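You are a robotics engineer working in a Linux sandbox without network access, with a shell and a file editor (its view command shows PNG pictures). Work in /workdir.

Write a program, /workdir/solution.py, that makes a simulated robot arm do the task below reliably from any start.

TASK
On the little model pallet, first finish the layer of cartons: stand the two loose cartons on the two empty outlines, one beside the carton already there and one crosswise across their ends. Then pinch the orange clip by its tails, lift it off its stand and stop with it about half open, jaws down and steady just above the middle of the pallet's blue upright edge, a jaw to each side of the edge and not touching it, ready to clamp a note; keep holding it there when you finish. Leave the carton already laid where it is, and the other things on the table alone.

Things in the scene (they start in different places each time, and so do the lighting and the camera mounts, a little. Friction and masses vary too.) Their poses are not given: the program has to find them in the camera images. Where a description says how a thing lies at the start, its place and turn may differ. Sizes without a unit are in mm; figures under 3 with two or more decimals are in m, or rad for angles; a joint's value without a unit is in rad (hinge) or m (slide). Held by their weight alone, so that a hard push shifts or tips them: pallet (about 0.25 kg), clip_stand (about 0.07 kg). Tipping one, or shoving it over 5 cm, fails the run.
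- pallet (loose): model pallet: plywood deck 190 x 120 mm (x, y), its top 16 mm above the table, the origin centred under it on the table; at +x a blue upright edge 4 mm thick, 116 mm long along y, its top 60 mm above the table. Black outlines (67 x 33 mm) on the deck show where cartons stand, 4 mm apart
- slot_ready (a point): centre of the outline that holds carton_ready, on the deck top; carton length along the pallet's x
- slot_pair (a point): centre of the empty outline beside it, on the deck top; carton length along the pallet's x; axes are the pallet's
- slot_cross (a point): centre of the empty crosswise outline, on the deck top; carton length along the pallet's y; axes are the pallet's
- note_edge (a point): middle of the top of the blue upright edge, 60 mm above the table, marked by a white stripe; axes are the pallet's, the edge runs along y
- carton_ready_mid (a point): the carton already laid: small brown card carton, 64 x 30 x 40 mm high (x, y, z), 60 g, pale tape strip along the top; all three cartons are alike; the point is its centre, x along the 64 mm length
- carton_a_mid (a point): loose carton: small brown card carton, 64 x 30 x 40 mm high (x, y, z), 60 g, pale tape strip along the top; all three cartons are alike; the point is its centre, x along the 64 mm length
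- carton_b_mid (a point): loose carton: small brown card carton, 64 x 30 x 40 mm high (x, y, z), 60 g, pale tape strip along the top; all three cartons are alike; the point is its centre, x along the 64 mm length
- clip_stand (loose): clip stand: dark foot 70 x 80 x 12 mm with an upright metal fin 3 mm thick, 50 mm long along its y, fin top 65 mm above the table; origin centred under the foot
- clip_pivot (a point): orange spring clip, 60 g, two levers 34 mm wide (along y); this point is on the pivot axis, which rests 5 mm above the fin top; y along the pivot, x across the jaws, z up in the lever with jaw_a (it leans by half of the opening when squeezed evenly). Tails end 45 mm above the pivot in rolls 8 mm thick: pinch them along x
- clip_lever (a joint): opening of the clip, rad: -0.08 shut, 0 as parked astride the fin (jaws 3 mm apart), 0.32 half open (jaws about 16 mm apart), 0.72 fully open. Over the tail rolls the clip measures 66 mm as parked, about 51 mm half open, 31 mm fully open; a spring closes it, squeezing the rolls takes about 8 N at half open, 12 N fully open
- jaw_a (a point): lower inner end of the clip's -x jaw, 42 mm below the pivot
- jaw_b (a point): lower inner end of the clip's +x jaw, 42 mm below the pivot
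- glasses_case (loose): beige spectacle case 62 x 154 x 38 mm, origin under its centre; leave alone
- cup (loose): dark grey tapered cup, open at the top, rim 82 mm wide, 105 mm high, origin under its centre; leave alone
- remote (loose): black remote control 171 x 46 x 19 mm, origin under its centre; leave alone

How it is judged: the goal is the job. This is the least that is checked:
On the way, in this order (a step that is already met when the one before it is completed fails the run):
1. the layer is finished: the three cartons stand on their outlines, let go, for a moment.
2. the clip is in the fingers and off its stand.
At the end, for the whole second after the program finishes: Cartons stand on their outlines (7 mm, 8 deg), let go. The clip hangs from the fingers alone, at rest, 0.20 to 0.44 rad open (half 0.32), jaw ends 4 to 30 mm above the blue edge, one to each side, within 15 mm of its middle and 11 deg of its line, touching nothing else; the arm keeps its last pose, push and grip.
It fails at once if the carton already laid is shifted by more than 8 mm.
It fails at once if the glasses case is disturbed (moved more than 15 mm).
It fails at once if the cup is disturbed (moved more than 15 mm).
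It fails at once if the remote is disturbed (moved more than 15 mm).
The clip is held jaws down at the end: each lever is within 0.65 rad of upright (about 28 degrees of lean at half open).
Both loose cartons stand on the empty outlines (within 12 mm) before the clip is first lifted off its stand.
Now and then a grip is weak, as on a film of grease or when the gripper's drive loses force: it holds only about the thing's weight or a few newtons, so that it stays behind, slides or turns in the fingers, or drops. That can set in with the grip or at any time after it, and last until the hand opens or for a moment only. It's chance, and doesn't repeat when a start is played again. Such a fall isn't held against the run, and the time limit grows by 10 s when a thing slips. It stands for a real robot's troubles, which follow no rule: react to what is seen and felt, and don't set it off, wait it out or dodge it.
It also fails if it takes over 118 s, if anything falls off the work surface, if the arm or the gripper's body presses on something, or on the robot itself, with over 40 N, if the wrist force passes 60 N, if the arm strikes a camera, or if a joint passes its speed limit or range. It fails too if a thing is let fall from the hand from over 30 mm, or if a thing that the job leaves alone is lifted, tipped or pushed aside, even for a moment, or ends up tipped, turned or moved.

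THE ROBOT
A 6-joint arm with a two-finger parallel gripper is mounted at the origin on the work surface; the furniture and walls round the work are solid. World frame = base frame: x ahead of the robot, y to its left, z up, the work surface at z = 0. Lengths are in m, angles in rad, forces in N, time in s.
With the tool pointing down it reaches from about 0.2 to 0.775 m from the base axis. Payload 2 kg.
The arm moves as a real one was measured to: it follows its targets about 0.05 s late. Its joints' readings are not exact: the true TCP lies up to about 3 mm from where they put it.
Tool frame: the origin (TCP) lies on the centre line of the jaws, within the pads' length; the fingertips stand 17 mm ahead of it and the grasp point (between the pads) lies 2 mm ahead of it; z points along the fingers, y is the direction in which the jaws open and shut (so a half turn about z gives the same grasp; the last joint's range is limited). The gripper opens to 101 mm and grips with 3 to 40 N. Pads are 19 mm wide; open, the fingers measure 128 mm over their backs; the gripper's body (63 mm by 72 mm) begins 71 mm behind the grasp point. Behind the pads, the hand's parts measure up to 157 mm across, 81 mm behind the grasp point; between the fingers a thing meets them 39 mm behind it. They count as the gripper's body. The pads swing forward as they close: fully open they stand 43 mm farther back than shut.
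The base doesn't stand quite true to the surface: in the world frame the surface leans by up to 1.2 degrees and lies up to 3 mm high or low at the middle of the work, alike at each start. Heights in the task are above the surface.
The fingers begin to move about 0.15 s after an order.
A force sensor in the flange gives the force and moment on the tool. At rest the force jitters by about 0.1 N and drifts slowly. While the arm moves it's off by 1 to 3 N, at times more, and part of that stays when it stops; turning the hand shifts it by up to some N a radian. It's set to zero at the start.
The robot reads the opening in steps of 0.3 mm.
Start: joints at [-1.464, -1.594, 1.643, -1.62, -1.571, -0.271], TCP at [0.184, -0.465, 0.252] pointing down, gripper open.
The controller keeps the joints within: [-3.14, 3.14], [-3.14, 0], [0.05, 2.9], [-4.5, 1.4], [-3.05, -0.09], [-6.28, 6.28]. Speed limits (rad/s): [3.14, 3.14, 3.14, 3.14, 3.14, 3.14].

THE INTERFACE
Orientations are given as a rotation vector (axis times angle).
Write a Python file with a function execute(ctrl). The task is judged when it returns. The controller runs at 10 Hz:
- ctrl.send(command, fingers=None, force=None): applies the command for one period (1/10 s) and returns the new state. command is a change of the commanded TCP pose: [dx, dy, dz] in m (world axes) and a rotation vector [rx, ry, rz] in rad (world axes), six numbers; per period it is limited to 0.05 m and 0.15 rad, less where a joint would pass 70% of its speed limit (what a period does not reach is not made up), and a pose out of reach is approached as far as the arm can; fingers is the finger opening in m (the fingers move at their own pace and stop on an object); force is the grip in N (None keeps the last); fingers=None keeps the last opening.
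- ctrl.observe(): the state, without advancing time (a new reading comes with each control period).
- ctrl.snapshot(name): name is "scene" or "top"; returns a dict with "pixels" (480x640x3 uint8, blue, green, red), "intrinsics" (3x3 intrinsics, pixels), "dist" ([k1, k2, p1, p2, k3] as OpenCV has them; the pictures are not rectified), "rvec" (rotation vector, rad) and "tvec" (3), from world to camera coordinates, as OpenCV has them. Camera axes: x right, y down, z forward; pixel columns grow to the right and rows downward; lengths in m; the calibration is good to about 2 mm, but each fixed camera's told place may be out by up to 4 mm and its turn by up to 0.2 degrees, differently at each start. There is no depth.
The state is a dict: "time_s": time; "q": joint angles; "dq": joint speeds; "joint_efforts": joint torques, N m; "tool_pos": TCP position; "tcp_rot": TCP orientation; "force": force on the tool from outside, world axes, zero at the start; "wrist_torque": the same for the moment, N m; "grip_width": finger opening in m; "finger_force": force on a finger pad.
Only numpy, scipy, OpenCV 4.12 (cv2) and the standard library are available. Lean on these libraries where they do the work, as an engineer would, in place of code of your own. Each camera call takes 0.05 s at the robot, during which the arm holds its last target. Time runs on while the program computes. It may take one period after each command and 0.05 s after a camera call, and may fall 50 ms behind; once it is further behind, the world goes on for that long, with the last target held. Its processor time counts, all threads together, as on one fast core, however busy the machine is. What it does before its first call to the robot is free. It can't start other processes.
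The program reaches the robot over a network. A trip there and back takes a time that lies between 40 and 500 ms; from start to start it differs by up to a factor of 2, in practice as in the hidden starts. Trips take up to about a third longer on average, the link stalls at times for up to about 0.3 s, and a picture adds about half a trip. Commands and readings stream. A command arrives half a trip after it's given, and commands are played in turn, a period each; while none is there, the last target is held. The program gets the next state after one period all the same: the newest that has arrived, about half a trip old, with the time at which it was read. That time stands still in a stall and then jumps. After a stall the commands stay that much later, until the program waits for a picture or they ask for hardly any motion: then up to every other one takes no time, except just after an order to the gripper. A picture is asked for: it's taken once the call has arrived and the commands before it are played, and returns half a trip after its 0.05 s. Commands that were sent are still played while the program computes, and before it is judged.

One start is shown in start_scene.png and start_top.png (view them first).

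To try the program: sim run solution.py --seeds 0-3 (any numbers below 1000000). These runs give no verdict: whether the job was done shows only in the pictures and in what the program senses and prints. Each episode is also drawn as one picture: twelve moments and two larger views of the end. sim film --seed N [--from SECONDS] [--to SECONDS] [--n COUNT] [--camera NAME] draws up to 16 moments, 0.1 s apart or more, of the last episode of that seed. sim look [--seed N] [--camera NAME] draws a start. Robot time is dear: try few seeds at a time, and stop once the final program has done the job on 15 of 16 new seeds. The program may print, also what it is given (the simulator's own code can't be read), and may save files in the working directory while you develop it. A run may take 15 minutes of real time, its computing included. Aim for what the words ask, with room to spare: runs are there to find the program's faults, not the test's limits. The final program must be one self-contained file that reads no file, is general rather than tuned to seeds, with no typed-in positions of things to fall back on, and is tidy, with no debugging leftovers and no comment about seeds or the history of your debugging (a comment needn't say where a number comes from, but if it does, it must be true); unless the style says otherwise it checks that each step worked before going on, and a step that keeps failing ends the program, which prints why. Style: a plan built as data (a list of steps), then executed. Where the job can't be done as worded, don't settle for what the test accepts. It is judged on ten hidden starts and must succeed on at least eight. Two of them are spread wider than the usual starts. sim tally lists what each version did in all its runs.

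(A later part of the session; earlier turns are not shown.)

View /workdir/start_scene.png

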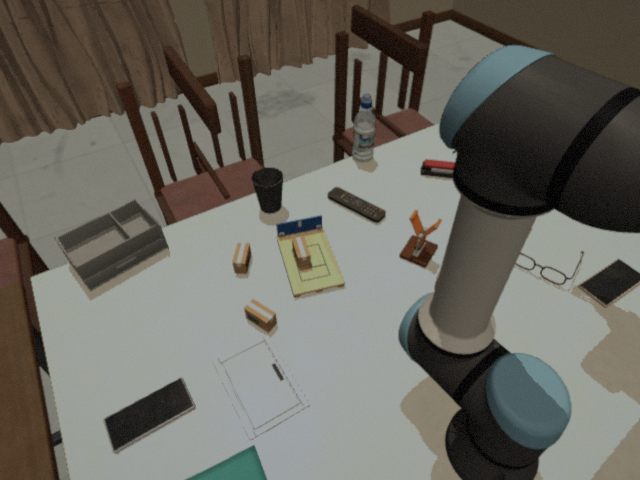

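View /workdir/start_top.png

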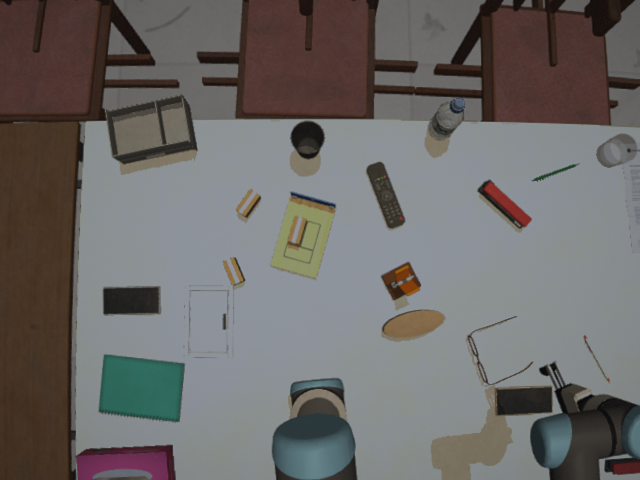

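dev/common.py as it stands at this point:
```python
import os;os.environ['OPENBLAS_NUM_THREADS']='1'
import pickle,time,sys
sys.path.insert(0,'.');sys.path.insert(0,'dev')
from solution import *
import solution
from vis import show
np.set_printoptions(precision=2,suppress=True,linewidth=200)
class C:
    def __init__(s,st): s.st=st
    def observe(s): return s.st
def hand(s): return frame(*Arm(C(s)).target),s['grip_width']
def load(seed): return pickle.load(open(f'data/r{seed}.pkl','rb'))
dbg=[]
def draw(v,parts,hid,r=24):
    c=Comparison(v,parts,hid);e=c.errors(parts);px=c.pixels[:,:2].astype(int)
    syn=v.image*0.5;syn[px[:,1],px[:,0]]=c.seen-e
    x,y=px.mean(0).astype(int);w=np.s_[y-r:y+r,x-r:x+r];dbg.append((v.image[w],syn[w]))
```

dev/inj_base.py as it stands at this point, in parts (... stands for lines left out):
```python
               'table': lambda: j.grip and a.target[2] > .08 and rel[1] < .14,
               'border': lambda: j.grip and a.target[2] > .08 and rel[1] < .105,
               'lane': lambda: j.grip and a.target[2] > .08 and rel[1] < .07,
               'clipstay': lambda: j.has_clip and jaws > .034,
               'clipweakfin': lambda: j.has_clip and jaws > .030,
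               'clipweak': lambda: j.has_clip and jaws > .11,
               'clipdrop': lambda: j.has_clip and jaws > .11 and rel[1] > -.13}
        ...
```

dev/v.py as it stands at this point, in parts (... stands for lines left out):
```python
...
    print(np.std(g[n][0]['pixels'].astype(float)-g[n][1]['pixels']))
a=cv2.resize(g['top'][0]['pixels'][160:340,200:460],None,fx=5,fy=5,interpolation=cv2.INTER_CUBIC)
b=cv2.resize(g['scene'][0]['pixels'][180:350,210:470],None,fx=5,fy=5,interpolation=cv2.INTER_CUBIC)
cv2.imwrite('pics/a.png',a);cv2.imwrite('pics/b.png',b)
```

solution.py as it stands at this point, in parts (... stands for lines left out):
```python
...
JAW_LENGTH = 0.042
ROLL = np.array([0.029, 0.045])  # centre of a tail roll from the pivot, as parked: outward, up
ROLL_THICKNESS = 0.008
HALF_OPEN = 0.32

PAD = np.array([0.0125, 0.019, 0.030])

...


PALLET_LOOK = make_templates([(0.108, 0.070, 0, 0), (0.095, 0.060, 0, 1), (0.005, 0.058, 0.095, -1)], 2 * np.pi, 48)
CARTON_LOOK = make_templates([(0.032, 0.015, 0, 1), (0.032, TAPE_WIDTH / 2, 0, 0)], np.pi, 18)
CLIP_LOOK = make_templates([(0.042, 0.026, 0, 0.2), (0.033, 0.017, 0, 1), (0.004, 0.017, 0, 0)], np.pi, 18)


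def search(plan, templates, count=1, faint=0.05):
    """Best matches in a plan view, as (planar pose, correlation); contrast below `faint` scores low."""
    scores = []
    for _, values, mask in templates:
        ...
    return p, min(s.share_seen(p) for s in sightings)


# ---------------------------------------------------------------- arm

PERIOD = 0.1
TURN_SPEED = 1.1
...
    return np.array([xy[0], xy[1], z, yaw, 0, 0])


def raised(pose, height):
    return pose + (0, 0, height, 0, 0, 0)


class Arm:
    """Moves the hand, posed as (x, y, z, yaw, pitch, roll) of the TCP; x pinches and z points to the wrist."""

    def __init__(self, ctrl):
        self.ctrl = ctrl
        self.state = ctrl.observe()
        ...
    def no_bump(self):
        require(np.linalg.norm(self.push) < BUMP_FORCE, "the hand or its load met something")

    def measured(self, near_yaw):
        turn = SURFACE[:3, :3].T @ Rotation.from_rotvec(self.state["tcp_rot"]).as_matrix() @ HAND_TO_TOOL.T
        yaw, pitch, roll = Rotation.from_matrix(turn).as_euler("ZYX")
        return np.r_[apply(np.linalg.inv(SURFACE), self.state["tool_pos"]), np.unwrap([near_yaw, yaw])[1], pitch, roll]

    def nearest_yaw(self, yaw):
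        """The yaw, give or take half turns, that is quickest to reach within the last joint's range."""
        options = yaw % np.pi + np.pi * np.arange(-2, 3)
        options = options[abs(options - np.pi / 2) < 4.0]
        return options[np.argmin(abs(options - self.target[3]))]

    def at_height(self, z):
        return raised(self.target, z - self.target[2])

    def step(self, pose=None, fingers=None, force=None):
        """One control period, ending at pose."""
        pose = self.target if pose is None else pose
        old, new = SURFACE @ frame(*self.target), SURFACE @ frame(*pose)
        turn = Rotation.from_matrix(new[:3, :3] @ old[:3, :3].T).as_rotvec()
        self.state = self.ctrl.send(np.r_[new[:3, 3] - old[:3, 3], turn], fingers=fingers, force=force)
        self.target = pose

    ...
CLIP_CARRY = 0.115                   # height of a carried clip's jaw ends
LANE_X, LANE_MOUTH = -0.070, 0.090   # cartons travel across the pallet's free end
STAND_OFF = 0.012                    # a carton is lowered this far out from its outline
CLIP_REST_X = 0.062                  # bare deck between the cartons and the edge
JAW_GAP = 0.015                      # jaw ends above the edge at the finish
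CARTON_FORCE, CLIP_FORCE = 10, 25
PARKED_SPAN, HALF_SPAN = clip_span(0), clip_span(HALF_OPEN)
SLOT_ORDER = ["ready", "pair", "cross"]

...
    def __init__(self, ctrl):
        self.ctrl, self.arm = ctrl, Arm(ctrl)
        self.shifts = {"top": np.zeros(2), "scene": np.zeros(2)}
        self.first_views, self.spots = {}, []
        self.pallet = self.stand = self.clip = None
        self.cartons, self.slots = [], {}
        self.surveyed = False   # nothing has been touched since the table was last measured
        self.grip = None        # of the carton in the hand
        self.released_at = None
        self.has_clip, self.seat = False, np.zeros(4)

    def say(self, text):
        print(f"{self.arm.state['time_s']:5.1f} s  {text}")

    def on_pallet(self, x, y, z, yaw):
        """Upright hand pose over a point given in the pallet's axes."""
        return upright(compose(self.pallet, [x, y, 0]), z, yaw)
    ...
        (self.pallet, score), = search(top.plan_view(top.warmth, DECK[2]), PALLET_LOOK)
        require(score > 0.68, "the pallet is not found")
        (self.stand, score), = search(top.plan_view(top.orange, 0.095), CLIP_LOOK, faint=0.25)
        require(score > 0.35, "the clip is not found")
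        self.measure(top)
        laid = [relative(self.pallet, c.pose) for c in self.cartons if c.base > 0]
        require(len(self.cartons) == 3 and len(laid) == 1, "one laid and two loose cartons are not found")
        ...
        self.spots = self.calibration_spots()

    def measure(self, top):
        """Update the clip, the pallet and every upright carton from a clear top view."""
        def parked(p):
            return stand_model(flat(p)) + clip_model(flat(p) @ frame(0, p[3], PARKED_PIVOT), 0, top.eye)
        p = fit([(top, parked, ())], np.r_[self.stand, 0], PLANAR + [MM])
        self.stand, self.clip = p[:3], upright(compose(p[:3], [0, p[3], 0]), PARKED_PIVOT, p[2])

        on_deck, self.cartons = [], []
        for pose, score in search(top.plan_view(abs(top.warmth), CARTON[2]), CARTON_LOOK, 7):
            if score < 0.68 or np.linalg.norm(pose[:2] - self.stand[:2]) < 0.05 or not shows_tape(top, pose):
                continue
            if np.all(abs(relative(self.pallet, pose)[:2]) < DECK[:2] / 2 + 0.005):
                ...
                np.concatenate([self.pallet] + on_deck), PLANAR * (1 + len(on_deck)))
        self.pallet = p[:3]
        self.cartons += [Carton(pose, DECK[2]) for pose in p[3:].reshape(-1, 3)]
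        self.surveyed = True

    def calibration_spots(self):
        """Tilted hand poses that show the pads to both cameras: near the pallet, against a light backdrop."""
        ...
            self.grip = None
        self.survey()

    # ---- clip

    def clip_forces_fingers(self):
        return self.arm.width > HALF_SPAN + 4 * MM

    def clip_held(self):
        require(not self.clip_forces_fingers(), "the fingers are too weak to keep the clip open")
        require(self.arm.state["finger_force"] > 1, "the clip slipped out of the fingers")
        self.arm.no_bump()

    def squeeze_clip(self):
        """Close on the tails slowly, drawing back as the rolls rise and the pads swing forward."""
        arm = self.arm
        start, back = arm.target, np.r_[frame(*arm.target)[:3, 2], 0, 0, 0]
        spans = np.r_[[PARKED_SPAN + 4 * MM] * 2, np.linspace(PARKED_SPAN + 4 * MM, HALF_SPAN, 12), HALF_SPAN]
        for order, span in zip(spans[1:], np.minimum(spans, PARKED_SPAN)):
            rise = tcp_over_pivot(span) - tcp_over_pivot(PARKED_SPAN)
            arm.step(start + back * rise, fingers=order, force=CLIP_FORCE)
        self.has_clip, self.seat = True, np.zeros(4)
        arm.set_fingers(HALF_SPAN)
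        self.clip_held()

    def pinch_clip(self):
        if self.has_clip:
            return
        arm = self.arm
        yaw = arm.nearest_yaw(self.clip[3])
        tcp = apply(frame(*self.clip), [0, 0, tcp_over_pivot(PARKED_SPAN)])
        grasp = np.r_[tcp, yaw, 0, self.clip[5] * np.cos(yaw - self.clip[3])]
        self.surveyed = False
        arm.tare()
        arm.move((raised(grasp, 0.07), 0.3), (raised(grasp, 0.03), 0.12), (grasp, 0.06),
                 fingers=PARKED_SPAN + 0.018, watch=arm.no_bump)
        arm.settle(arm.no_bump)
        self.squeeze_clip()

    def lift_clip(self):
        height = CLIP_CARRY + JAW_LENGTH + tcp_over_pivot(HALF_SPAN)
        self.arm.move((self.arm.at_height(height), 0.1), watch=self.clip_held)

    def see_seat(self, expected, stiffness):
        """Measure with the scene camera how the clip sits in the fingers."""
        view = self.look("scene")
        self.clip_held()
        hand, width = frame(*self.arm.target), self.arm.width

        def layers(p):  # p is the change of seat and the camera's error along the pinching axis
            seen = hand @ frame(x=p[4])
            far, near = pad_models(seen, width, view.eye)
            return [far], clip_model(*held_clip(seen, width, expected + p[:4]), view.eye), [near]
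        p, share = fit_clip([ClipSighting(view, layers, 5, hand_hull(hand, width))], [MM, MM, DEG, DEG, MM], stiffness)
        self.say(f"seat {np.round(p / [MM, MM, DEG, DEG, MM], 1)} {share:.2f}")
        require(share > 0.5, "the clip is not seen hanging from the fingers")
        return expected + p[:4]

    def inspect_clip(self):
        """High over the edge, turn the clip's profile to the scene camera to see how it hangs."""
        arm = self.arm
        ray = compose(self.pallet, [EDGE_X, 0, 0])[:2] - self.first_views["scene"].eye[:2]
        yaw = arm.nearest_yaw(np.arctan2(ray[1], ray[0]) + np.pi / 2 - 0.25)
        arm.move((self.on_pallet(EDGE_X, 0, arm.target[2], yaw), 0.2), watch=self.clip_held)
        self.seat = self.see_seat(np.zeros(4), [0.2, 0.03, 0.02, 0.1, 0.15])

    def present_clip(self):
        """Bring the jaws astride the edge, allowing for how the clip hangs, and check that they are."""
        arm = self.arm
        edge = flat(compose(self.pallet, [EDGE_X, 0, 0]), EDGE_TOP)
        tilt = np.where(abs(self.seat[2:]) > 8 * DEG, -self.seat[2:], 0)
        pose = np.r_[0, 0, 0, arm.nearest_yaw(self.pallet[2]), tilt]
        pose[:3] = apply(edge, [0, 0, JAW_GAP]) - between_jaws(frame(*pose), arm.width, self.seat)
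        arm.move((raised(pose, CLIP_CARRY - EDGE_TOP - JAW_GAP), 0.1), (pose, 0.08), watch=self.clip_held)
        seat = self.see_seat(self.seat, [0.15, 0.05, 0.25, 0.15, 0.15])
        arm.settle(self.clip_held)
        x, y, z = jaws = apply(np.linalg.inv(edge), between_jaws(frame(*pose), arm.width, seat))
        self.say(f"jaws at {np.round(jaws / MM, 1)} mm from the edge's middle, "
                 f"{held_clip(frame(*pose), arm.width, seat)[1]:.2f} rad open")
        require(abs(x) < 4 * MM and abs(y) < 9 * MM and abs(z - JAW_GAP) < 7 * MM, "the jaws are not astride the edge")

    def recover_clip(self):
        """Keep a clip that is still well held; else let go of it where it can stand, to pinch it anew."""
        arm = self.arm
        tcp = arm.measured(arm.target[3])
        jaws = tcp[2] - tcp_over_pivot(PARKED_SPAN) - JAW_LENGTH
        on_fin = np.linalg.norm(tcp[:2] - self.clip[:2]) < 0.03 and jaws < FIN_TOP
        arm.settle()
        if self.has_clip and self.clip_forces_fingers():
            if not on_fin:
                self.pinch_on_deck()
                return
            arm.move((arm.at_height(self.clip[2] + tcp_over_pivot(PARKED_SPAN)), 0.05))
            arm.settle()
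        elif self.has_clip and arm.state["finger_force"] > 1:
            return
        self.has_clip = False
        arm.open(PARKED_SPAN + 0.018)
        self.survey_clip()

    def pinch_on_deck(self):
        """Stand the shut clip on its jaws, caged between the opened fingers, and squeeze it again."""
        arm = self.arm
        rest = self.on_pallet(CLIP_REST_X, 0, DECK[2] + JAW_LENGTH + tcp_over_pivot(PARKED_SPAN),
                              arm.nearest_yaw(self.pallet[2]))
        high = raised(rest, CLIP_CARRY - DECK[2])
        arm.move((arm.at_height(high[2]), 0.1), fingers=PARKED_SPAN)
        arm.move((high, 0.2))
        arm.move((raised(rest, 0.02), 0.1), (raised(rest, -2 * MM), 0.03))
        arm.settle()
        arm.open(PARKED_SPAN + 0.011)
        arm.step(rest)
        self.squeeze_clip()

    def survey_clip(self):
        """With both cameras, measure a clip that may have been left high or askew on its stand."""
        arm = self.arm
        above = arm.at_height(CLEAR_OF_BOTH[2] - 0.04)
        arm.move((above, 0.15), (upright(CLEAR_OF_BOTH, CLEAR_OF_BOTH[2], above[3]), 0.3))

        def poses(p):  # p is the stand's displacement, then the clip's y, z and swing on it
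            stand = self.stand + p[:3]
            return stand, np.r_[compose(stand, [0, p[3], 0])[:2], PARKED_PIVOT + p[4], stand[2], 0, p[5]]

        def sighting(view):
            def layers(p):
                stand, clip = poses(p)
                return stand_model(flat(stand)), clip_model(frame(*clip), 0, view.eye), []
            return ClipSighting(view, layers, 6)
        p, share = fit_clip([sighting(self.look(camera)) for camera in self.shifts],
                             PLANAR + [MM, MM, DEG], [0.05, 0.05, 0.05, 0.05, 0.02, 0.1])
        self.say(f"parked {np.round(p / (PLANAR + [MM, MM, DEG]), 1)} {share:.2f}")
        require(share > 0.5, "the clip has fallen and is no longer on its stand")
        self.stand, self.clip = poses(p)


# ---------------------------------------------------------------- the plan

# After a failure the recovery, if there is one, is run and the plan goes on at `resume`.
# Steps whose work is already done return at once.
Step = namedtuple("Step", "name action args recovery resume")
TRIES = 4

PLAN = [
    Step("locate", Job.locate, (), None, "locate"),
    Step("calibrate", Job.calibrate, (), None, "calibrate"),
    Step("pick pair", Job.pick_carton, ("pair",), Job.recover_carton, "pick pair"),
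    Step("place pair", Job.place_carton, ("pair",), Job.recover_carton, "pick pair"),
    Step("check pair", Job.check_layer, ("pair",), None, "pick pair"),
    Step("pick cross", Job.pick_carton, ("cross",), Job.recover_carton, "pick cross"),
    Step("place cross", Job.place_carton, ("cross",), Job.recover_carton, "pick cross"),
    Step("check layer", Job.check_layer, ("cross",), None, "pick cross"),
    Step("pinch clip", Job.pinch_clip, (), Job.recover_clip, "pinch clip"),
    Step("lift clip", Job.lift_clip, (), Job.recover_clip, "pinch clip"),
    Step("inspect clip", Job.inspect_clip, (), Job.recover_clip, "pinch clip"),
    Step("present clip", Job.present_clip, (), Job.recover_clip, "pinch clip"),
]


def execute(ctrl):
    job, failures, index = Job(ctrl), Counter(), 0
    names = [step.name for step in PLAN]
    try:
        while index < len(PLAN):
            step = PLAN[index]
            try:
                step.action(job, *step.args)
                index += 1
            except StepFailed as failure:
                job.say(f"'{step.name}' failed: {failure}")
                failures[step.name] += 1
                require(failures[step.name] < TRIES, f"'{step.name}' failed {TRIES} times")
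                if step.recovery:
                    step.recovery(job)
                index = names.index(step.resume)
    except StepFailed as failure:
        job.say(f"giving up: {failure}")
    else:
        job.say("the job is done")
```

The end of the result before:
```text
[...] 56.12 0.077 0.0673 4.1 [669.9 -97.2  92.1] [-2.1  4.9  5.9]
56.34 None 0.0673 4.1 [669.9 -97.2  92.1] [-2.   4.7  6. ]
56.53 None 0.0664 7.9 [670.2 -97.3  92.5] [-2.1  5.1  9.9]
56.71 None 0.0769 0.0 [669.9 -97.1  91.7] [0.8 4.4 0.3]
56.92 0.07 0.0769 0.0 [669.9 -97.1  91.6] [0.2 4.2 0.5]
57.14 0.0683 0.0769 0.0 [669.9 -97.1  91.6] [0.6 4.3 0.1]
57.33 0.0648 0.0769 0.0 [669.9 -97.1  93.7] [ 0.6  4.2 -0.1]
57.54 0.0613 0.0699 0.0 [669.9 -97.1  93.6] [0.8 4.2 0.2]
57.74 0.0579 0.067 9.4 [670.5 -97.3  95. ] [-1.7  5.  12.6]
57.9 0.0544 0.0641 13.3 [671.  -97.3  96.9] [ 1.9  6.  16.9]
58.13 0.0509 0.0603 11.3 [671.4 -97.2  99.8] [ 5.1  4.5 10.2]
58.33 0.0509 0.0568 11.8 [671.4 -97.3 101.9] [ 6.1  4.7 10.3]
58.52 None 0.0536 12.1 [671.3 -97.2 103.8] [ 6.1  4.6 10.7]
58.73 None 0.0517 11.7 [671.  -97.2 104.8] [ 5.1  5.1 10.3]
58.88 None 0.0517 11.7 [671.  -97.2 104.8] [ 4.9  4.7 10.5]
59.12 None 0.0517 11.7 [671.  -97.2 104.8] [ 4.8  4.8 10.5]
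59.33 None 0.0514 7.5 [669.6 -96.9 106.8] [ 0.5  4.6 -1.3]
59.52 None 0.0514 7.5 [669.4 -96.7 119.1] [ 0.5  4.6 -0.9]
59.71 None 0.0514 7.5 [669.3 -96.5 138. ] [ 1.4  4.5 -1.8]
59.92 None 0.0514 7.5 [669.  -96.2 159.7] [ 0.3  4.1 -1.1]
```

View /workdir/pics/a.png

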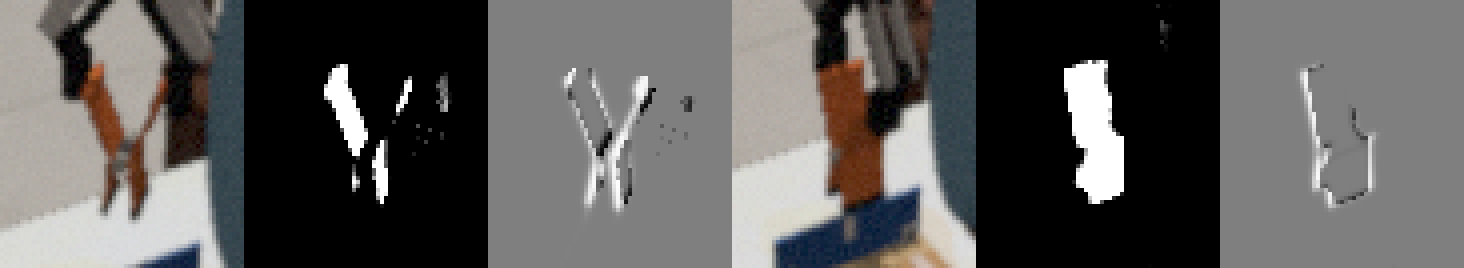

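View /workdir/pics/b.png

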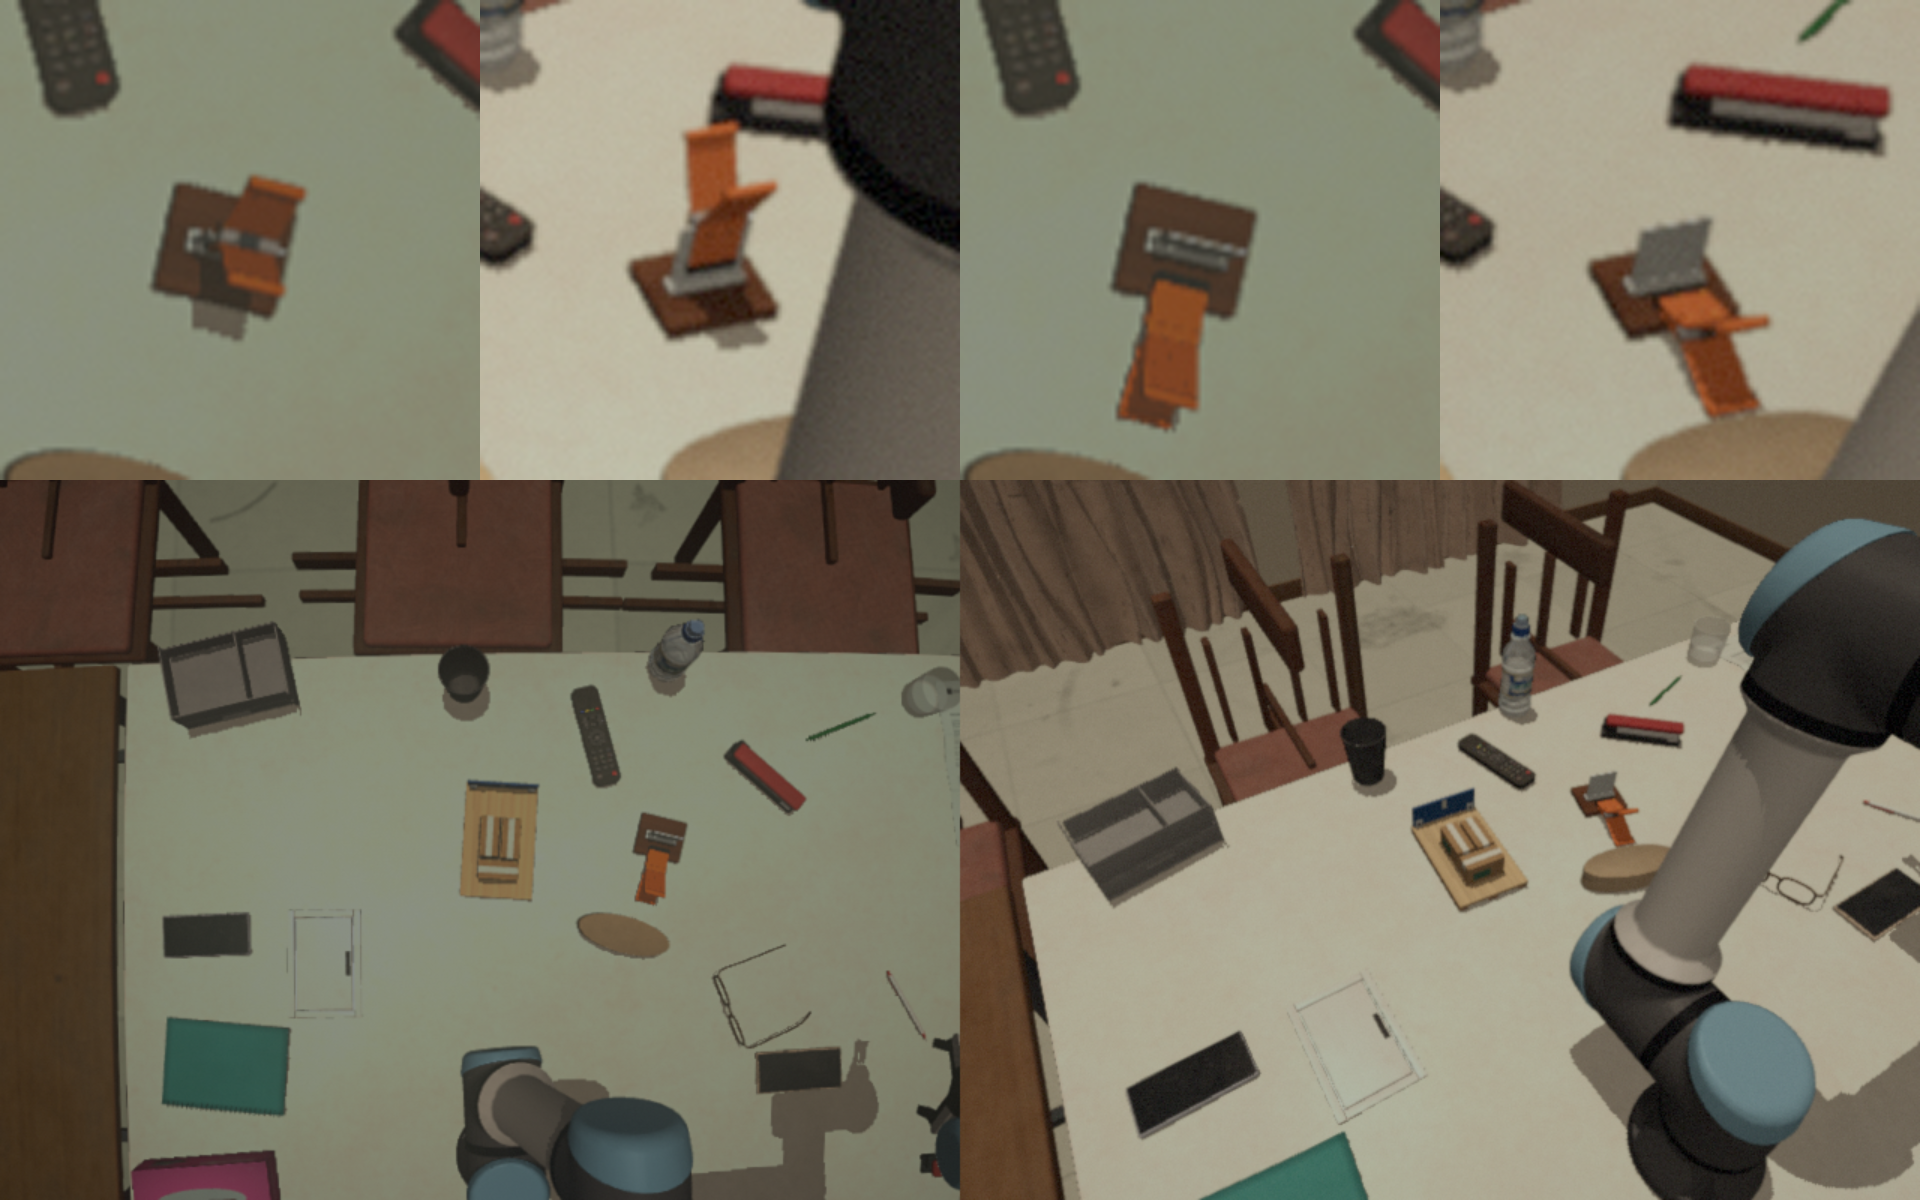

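```bash
cd /workdir; cp solution.py dev/sol_before_fallen.py; python3 - <<'E'
t=open('solution.py').read()
def rep(a,b,n=1):
    global t
    assert t.count(a)>=1,a
    t=t.replace(a,b)
rep("HALF_OPEN = 0.32\n","SHUT, HALF_OPEN = -0.08, 0.32\n")
rep("np.pi, 18)\n\n\ndef search","np.pi, 18)\nFALLEN_CLIP_LOOK = make_templates([(0.056, 0.029, 0, 0), (0.042, 0.017, 0, 1)], np.pi, 18)\n\n\ndef search")
# arm helpers
a=t.index("    def measured(self");b=t.index("    def at_height")
t=t[:a]+'''    def measured(self, near_yaw):
        turn = SURFACE[:3, :3].T @ Rotation.from_rotvec(self.state["tcp_rot"]).as_matrix() @ HAND_TO_TOOL.T
        yaw, pitch, roll = Rotation.from_matrix(turn).as_euler("ZYX")
        return np.r_[apply(np.linalg.inv(SURFACE), self.state["tool_pos"]), np.unwrap([near_yaw, yaw])[1], pitch, roll]

    def nearest_yaw(self, yaw, period=np.pi):
        """The yaw, give or take periods, that is quickest to reach within the last joint's range."""
        options = yaw % period + period * np.arange(-2, 3)
        options = options[abs(options - np.pi / 2) < 4.0]
        return options[np.argmin(abs(options - self.target[3]))]

    def pose_for(self, hand, period=np.pi):
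        """The nearest pose that puts the hand at a frame, or half a turn from it if the period allows."""
        yaw, pitch, roll = Rotation.from_matrix(hand[:3, :3]).as_euler("ZYX")
        nearest = self.nearest_yaw(yaw, period)
        if np.cos(nearest - yaw) < 0:
            yaw, pitch, roll = Rotation.from_matrix((hand @ frame(yaw=np.pi))[:3, :3]).as_euler("ZYX")
        return np.r_[hand[:3, 3], np.unwrap([nearest, yaw])[1], pitch, roll]

'''+t[b:]
rep('''def raised(pose, height):
    return pose + (0, 0, height, 0, 0, 0)
''','''def raised(pose, height):
    return pose + (0, 0, height, 0, 0, 0)


def drawn_back(pose, distance):
    """The pose moved along the fingers, towards the wrist."""
    return np.r_[apply(frame(*pose), [0, 0, distance]), pose[3:]]
''')
rep('''CLIP_REST_X = 0.062                  # bare deck between the cartons and the edge
''','''CLIP_REST_X = 0.062                  # bare deck between the cartons and the edge
CLIP_LEAN_X = 0.074                  # where a clip's jaws stand when it leans on the edge
''')
rep("PARKED_SPAN, HALF_SPAN = clip_span(0), clip_span(HALF_OPEN)","SHUT_SPAN, PARKED_SPAN, HALF_SPAN = clip_span(SHUT), clip_span(0), clip_span(HALF_OPEN)")
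a=t.index("        self.first_views, self.spots = {}, []");b=t.index("    def say(")
t=t[:a]+'''        self.first_views, self.spots = {}, []
        self.top = None             # the last top view that was measured
        self.surveyed = False       # nothing has been touched since
        self.pallet = self.stand = None
        self.cartons, self.slots = [], {}
        self.grip = None            # of the carton in the hand
        self.released_at = None     # planar pose of the hand when it last laid a carton
        self.clip, self.clip_span = None, PARKED_SPAN  # the clip's frame and size while it is not held
        self.pinched_at = None      # hand pose at which the held clip was taken
        self.profile = None         # sighting of the held clip from the side

'''+t[b:]
rep('''        require(score > 0.35, "the clip is not found")
''','''        require(score > 0.38, "the clip is not found")
        self.clip = flat(self.stand, PARKED_PIVOT)
''')
a=t.index('        """Update the clip, the pallet');b=t.index("        on_deck, self.cartons = [], []")
t=t[:a]+'        """Update the pallet and every upright carton from a clear top view."""\n'+t[b:]
rep("np.linalg.norm(pose[:2] - self.stand[:2]) < 0.05","np.linalg.norm(pose[:2] - self.clip[:2, 3]) < 0.05")
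rep("        self.surveyed = True\n","        self.top, self.surveyed = top, True\n")
a=t.index("    # ---- clip\n");b=t.index("# ---------------------------------------------------------------- the plan")
t=t[:a]+'''    # ---- clip

    def measure_parked_clip(self):
        top = self.top

        def layers(p):  # p is the stand's displacement and the clip's place along the fin
            T = flat(self.stand + p[:3])
            return stand_model(T), clip_model(T @ frame(0, p[3], PARKED_PIVOT), 0, top.eye), []
        sighting = ClipSighting(top, layers, 4)
        p = fit([(top, sighting.model, ())], np.zeros(4), PLANAR + [MM])
        require(sighting.share_seen(p) > 0.5, "the clip is not seen on its stand")
        self.clip = flat(self.stand + p[:3]) @ frame(0, p[3], PARKED_PIVOT)

    def clip_forces_fingers(self):
        return self.arm.width > HALF_SPAN + 4 * MM

    def clip_held(self):
        require(not self.clip_forces_fingers(), "the fingers are too weak to keep the clip open")
        require(self.arm.state["finger_force"] > 1, "the clip slipped out of the fingers")
        self.arm.no_bump()

    def squeeze_clip(self, span):
        """Close on the tails slowly, drawing back as the rolls rise and the pads swing forward."""
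        arm = self.arm
        self.pinched_at = arm.target
        for width in np.r_[span + 4 * MM, np.linspace(span + 4 * MM, HALF_SPAN, 13)]:
            rise = 1.15 * (tcp_over_pivot(min(width, span)) - tcp_over_pivot(span))  # enough to unload the jaws
            arm.step(drawn_back(self.pinched_at, rise), fingers=width, force=CLIP_FORCE)
        arm.set_fingers(HALF_SPAN)
        self.clip_held()

    def pinch_clip(self):
        if self.pinched_at is not None:
            return
        arm = self.arm
        grasp = arm.pose_for(self.clip @ frame(z=tcp_over_pivot(self.clip_span)))
        arm.tare()
        arm.move((drawn_back(grasp, 0.07), 0.3), (drawn_back(grasp, 0.03), 0.12), (grasp, 0.06),
                 fingers=self.clip_span + 0.018, watch=arm.no_bump)
        arm.settle(arm.no_bump)
        self.squeeze_clip(self.clip_span)

    def lift_clip(self):
        height = CLIP_CARRY + JAW_LENGTH + tcp_over_pivot(HALF_SPAN)
        self.arm.move((self.arm.at_height(height), 0.1), watch=self.clip_held)

    def sight_held_clip(self):
        view = self.look("scene")
        self.clip_held()
        hand, width = frame(*self.arm.target), self.arm.width

        def layers(p):  # p is the seat and the camera's error along the pinching axis
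            seen = hand @ frame(x=p[4])
            far, near = pad_models(seen, width, view.eye)
            return [far], clip_model(*held_clip(seen, width, p[:4]), view.eye), [near]
        return ClipSighting(view, layers, 5, hand_hull(hand, width))

    def inspect_clip(self):
        """High over the edge, turn the clip's profile to the scene camera, which shows how it leans."""
        arm = self.arm
        ray = compose(self.pallet, [EDGE_X, 0, 0])[:2] - self.first_views["scene"].eye[:2]
        yaw = arm.nearest_yaw(np.arctan2(ray[1], ray[0]) + np.pi / 2 - 0.3)
        arm.move((self.on_pallet(EDGE_X, 0, arm.target[2], yaw), 0.2), watch=self.clip_held)
        self.profile = self.sight_held_clip()

    def present_clip(self):
        """Bring the jaws astride the edge, allowing for how the clip hangs, until they are seen to be there."""
        arm = self.arm
        goal = flat(compose(self.pallet, [EDGE_X, 0, 0]), EDGE_TOP + JAW_GAP)
        seat = fit_seat([self.profile])
        seat[1] = min(seat[1], 0)  # the profile shows height poorly: err on the side away from the edge
        for _ in range(3):
            tilt = np.where(abs(seat[2:]) > 8 * DEG, -seat[2:], 0)
            pose = np.r_[0, 0, 0, arm.nearest_yaw(self.pallet[2]), tilt]
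            pose[:3] = goal[:3, 3] - between_jaws(frame(*pose), arm.width, seat)
            arm.move((raised(pose, max(arm.target[2] - pose[2], 0)), 0.1), (pose, 0.08), watch=self.clip_held)
            seat = fit_seat([self.profile, self.sight_held_clip()])
            error = apply(np.linalg.inv(goal), between_jaws(frame(*pose), arm.width, seat))
            self.say(f"jaws are {np.round(error / MM, 1)} mm off their goal, "
                     f"{held_clip(frame(*pose), arm.width, seat)[1]:.2f} rad open")
            if np.all(abs(error) < (2.5 * MM, 6 * MM, 5 * MM)):
                arm.settle(self.clip_held)
                return
        raise StepFailed("the jaws are not astride the edge")

    def recover_clip(self):
        """Keep a clip that is still well held; else let go of it where it can stand, to pinch it anew."""
        arm, taken = self.arm, self.pinched_at
        tcp = arm.measured(arm.target[3])
        arm.settle()
        if taken is not None and self.clip_forces_fingers():
            jaws = tcp[2] - tcp_over_pivot(PARKED_SPAN) - JAW_LENGTH
            if jaws > FIN_TOP or np.linalg.norm(tcp[:2] - taken[:2]) > 0.03:
                self.pinch_on_deck()
                return
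            arm.move((taken, 0.05))
            arm.settle()
        elif taken is not None and arm.state["finger_force"] > 1:
            return
        self.pinched_at = None
        arm.open(SHUT_SPAN + 0.015)
        self.survey_clip(self.clip)

    def pinch_on_deck(self):
        """Stand the clip on its jaws, caged between the opened fingers, and squeeze it again."""
        arm = self.arm
        rest = self.on_pallet(CLIP_REST_X, 0, DECK[2] + JAW_LENGTH + tcp_over_pivot(SHUT_SPAN),
                              arm.nearest_yaw(self.pallet[2]))
        high = raised(rest, CLIP_CARRY - DECK[2])
        arm.move((arm.at_height(high[2]), 0.1), fingers=PARKED_SPAN)
        arm.move((high, 0.2))
        arm.move((raised(rest, 0.02), 0.1), (rest, 0.03))
        arm.settle()
        arm.open(SHUT_SPAN + 0.008)
        self.squeeze_clip(SHUT_SPAN)

    def survey_clip(self, expected):
        """With both cameras, find the clip: near the expected frame, or else fallen on its back."""
        arm = self.arm
        above = arm.at_height(CLEAR_OF_BOTH[2] - 0.04)
        arm.move((above, 0.15), (upright(CLEAR_OF_BOTH, CLEAR_OF_BOTH[2], above[3]), 0.3))
        top, scene = self.look("top"), self.look("scene")
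        clip, share = fit_free_clip([top, scene], expected)
        if share < 0.7:
            (pose, _), = search(top.plan_view(top.orange, 0.035), FALLEN_CLIP_LOOK, faint=0.25)
            guesses = [flat(pose + (0, 0, turn), 0.022) @ frame(pitch=72 * DEG) for turn in (0, np.pi)]
            clip, share = max((fit_free_clip([top, scene], guess) for guess in guesses), key=lambda found: found[1])
        self.say(f"clip {np.round(clip[:3, 3] / MM, 1)} {np.round(clip[:3, 2], 2)} {np.round(clip[:3, 1], 2)} {share:.2f}")
        require(share > 0.6, "the clip has fallen and is not found lying on its back")
        on_stand = np.linalg.norm(clip[:2, 3] - self.stand[:2]) < 0.03 and clip[2, 3] > FIN_TOP - 0.005
        self.clip, self.clip_span = clip, PARKED_SPAN if on_stand else SHUT_SPAN
        self.measure(top)

    def raise_fallen_clip(self):
        """Take a clip that lies on its back by the edges of its upper tail and lean it, jaws down, on the blue edge."""
        if self.pinched_at is not None or self.clip[2, 2] > np.cos(35 * DEG):
            return
        arm = self.arm
        require(abs(self.clip[2, 1]) < np.sin(25 * DEG), "the clip lies on its side")
        clip = self.clip if self.clip[2, 0] < 0 else self.clip @ frame(yaw=np.pi)  # its -x tail is the upper one
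        along_tail = frame(pitch=SHUT / 2 - np.arctan2(*ROLL))
        grasp = arm.pose_for(clip @ along_tail @ frame(z=0.016 + tip_reach(CLIP_WIDTH), yaw=np.pi / 2))
        in_clip = np.linalg.inv(clip) @ frame(*grasp)

        def held():
            require(abs(arm.width - CLIP_WIDTH) < 4 * MM, "the clip's tail slipped out of the fingers")
            arm.no_bump()
        arm.tare()
        before = drawn_back(grasp, 0.06)
        arm.move((raised(before, 0.07), 0.3), (before, 0.15), (grasp, 0.07), fingers=CLIP_WIDTH + 0.018, watch=arm.no_bump)
        arm.settle(arm.no_bump)
        arm.set_fingers(CLIP_WIDTH - 0.010, CLIP_FORCE, stop_at=CLIP_WIDTH)
        arm.move((raised(grasp, 0.15), 0.15), watch=held)

        jaws = flat(compose(self.pallet, [CLIP_LEAN_X, 0, 0]), DECK[2] + 2 * MM)
        leaning = jaws @ frame(pitch=6 * DEG) @ frame(z=JAW_LENGTH)
        release = arm.pose_for(leaning @ in_clip, period=2 * np.pi)
        arm.move((raised(release, CLIP_CARRY - DECK[2]), 0.25), watch=held)
        arm.tare()
        arm.move((raised(release, 0.02), 0.1), (release, 0.03), watch=held)
        arm.settle(held)
        arm.open(CLIP_WIDTH + 0.016)
        arm.move((drawn_back(release, 0.06), 0.1))
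        self.survey_clip(leaning)
        require(self.clip[2, 2] > np.cos(35 * DEG), "the clip did not stay upright")
        require(all(self.standing_on(slot, strict=False) for slot in SLOT_ORDER), "the fallen clip has moved a carton")

    def recover_fallen_clip(self):
        arm = self.arm
        arm.open(CLIP_WIDTH + 0.016)
        self.survey_clip(self.clip)


'''+t[b:]
rep('''# ---------------------------------------------------------------- arm
''','''def fit_seat(sightings):
    """How a held clip sits in the fingers."""
    p, share = fit_clip(sightings, [MM, MM, DEG, DEG, MM], [0.08, 0.04, 0.02, 0.1, 0.15])
    print("   seat", np.round(p / [MM, MM, DEG, DEG, MM], 1), round(share, 2))
    require(share > 0.5, "the clip is not seen hanging from the fingers")
    return p[:4]


def fit_free_clip(views, guess):
    """Frame of a clip that is somewhere near the guess, and the share of it that is seen."""
    def sighting(view):
        return ClipSighting(view, lambda p: ([], clip_model(guess @ frame(*p), SHUT / 2, view.eye), []), 6)
    p, share = fit_clip([sighting(view) for view in views], [MM] * 3 + [DEG] * 3, [0.02] * 3 + [0.04] * 3)
    return guess @ frame(*p), share


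# ---------------------------------------------------------------- arm
''')
a=t.index('    Step("pinch clip"');b=t.index("def execute")
t=t[:a]+'''    Step("measure clip", Job.measure_parked_clip, (), Job.recover_clip, "raise fallen clip"),
    Step("raise fallen clip", Job.raise_fallen_clip, (), Job.recover_fallen_clip, "raise fallen clip"),
    Step("pinch clip", Job.pinch_clip, (), Job.recover_clip, "raise fallen clip"),
    Step("lift clip", Job.lift_clip, (), Job.recover_clip, "raise fallen clip"),
    Step("inspect clip", Job.inspect_clip, (), Job.recover_clip, "raise fallen clip"),
    Step("present clip", Job.present_clip, (), Job.recover_clip, "raise fallen clip"),
]


'''+t[b:]
open('solution.py','w').write(t)
s=open('dev/inj_base.py').read().replace("j.has_clip","(j.pinched_at is not None)").replace("jaws > .034,","s.order < .052 and not any(cmd[:3]) and a.width < .056,")
open('dev/inj_base.py','w').write(s)
E
cat > dev/t11.py <<'E'
from common import *
# free-clip fit on the fallen clip of seed 17 and on parked clips; joint seat fit on stored runs
def shifts(pics): return {n:finger_shift(View(p,np.zeros(2)),*hand(s)) for n,p,s in pics[2:4]}
def showT(T,sh): print('  ',T[:3,3]*1e3,'z',T[:3,2],'y',T[:3,1],round(sh,2))
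for seed in (17,16,10,11,12,13,14,15):
    log,pics=load(seed);sh=shifts(pics);V=[View(p,sh[n]) for n,p,s in pics[:2]]
    (st,_),=search(V[0].plan_view(V[0].orange,.095),CLIP_LOOK,faint=.25);print(seed,st*[1e3,1e3,57.3])
    t=time.time();showT(*fit_free_clip(V,flat(st,PARKED_PIVOT)));t=time.time()-t
    showT(*fit_free_clip(V,flat(st,PARKED_PIVOT-.02)))
    if seed==17:
        print(t);V=[View(p,sh[n]) for n,p,s in pics[-2:]];top=V[0]
        showT(*fit_free_clip(V,flat(st,PARKED_PIVOT)))
        (pose,sc),=search(top.plan_view(top.orange,.035),FALLEN_CLIP_LOOK,faint=.25);print(pose,sc)
        for turn in (0,np.pi):
            T,s_=fit_free_clip(V,flat(pose+(0,0,turn),.022)@frame(pitch=72*DEG));showT(T,s_)
            for v in V: draw(v,clip_model(T,SHUT,v.eye),[],32)
        continue
    S=[]
    for n,p,s in pics[-2:]:
        view=View(p,sh[n]);H,width=hand(s)
        def layers(p,view=view,H=H):
            seen = H @ frame(x=p[4]); far, near = pad_models(seen, width, view.eye)
            return [far], clip_model(*held_clip(seen, width, p[:4]), view.eye), [near]
        S.append(ClipSighting(view,layers,5,hand_hull(H,width)))
    fit_seat(S[:1]);fit_seat(S)
show(dbg,'pics/a.png',per=4,S=400)
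E
python3 dev/t11.py
```

View /workdir/pics/a.png

```text
17 [ 517.5  -277.5   170.01]
   [ 519.65 -277.54   68.14] z [0.01 0.04 1.  ] y [-0.25 -0.97  0.04] 0.92
   [ 519.69 -277.59   68.06] z [0.01 0.04 1.  ] y [-0.25 -0.97  0.04] 0.92
0.3211250305175781
   [ 490.32 -247.24   20.83] z [ 0.11 -0.77  0.63] y [ 0.33 -0.57 -0.76] 0.31
[ 0.45 -0.26  2.79] 0.681740403175354
   [ 462.4  -260.04   25.86] z [-0.94  0.27  0.22] y [-0.27 -0.96 -0.  ] 0.92
   [ 445.38 -259.71    0.47] z [ 0.94 -0.33 -0.05] y [ 0.31  0.93 -0.2 ] 0.82
16 [ 500.   -365.    160.01]
   [ 518.34 -365.47   20.25] z [-0.45 -0.75  0.49] y [ 0.4  -0.66 -0.64] 0.0
   [ 519.68 -370.3     4.53] z [-0.46 -0.77  0.45] y [ 0.41 -0.63 -0.66] 0.0
   seat [-3.6  6.7 -0.8 -4.2  0.5] 0.7
   seat [ 0.5 -4.   0.  -0.1  1.3] 0.84
10 [ 482.5  -337.5   170.01]
   [ 489.8  -342.84   64.07] z [-0.12  0.12  0.99] y [-0.24 -0.97  0.09] 0.71
   [ 490.25 -343.44   63.02] z [-0.13  0.13  0.98] y [-0.24 -0.97  0.1 ] 0.71
   seat [ 0.2 -0.5 -0.1 -1.5  0.5] 0.91
   seat [-0.4  0.7  0.  -0.4  0.5] 0.92
11 [ 550. -290.   10.]
   [ 550.18 -290.86   71.37] z [ 0.01 -0.01  1.  ] y [-0.24  0.97  0.02] 0.83
   [ 550.43 -291.16   71.03] z [ 0.01 -0.01  1.  ] y [-0.25  0.97  0.01] 0.84
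   seat [0.7 0.6 0.4 1.7 0.2] 0.86
   seat [-1.  -0.8 -0.1  1.2  0.3] 0.86
12 [ 627.5 -177.5    0. ]
   [ 633.12 -182.34   72.9 ] z [-0.16  0.16  0.97] y [-0.04  0.98 -0.17] 0.74
   [ 632.96 -182.74   73.05] z [-0.16  0.18  0.97] y [-0.05  0.98 -0.19] 0.75
   seat [-0.8 -1.3  0.3  2.8  0.4] 0.81
   seat [ 0.  -0.5 -0.2  0.7  0.5] 0.79
13 [ 540.  -172.5   20. ]
   [ 538.26 -170.25   72.04] z [ 0.03 -0.04  1.  ] y [-0.31  0.95  0.04] 0.83
   [ 538.27 -170.3    71.94] z [ 0.03 -0.04  1.  ] y [-0.32  0.95  0.05] 0.84
   seat [-0.2  1.8 -0.5 -0.5 -0.5] 0.89
   seat [-0.   2.3 -0.4  0.4 -0.4] 0.9
14 [ 610. -175.   40.]
   [ 610.19 -177.19   69.99] z [ 0.03 -0.    1.  ] y [-0.69  0.72  0.02] 0.8
   [ 609.8  -175.73   70.93] z [ 0.04 -0.04  1.  ] y [-0.69  0.72  0.06] 0.83
   seat [1.  0.2 0.5 0.  0.8] 0.9
   seat [ 0.8  2.   0.4 -0.1  0.9] 0.9
15 [ 560.  -152.5    0. ]
   [ 562.04 -154.78   66.55] z [-0.01  0.03  1.  ] y [-0.08  1.   -0.03] 0.88
   [ 562.09 -154.83   66.43] z [-0.01  0.03  1.  ] y [-0.08  1.   -0.03] 0.88
   seat [-0.  -1.2  0.5  2.4  0.8] 0.98
   seat [-1.1  0.3  0.8  1.5  1.1] 0.98
```

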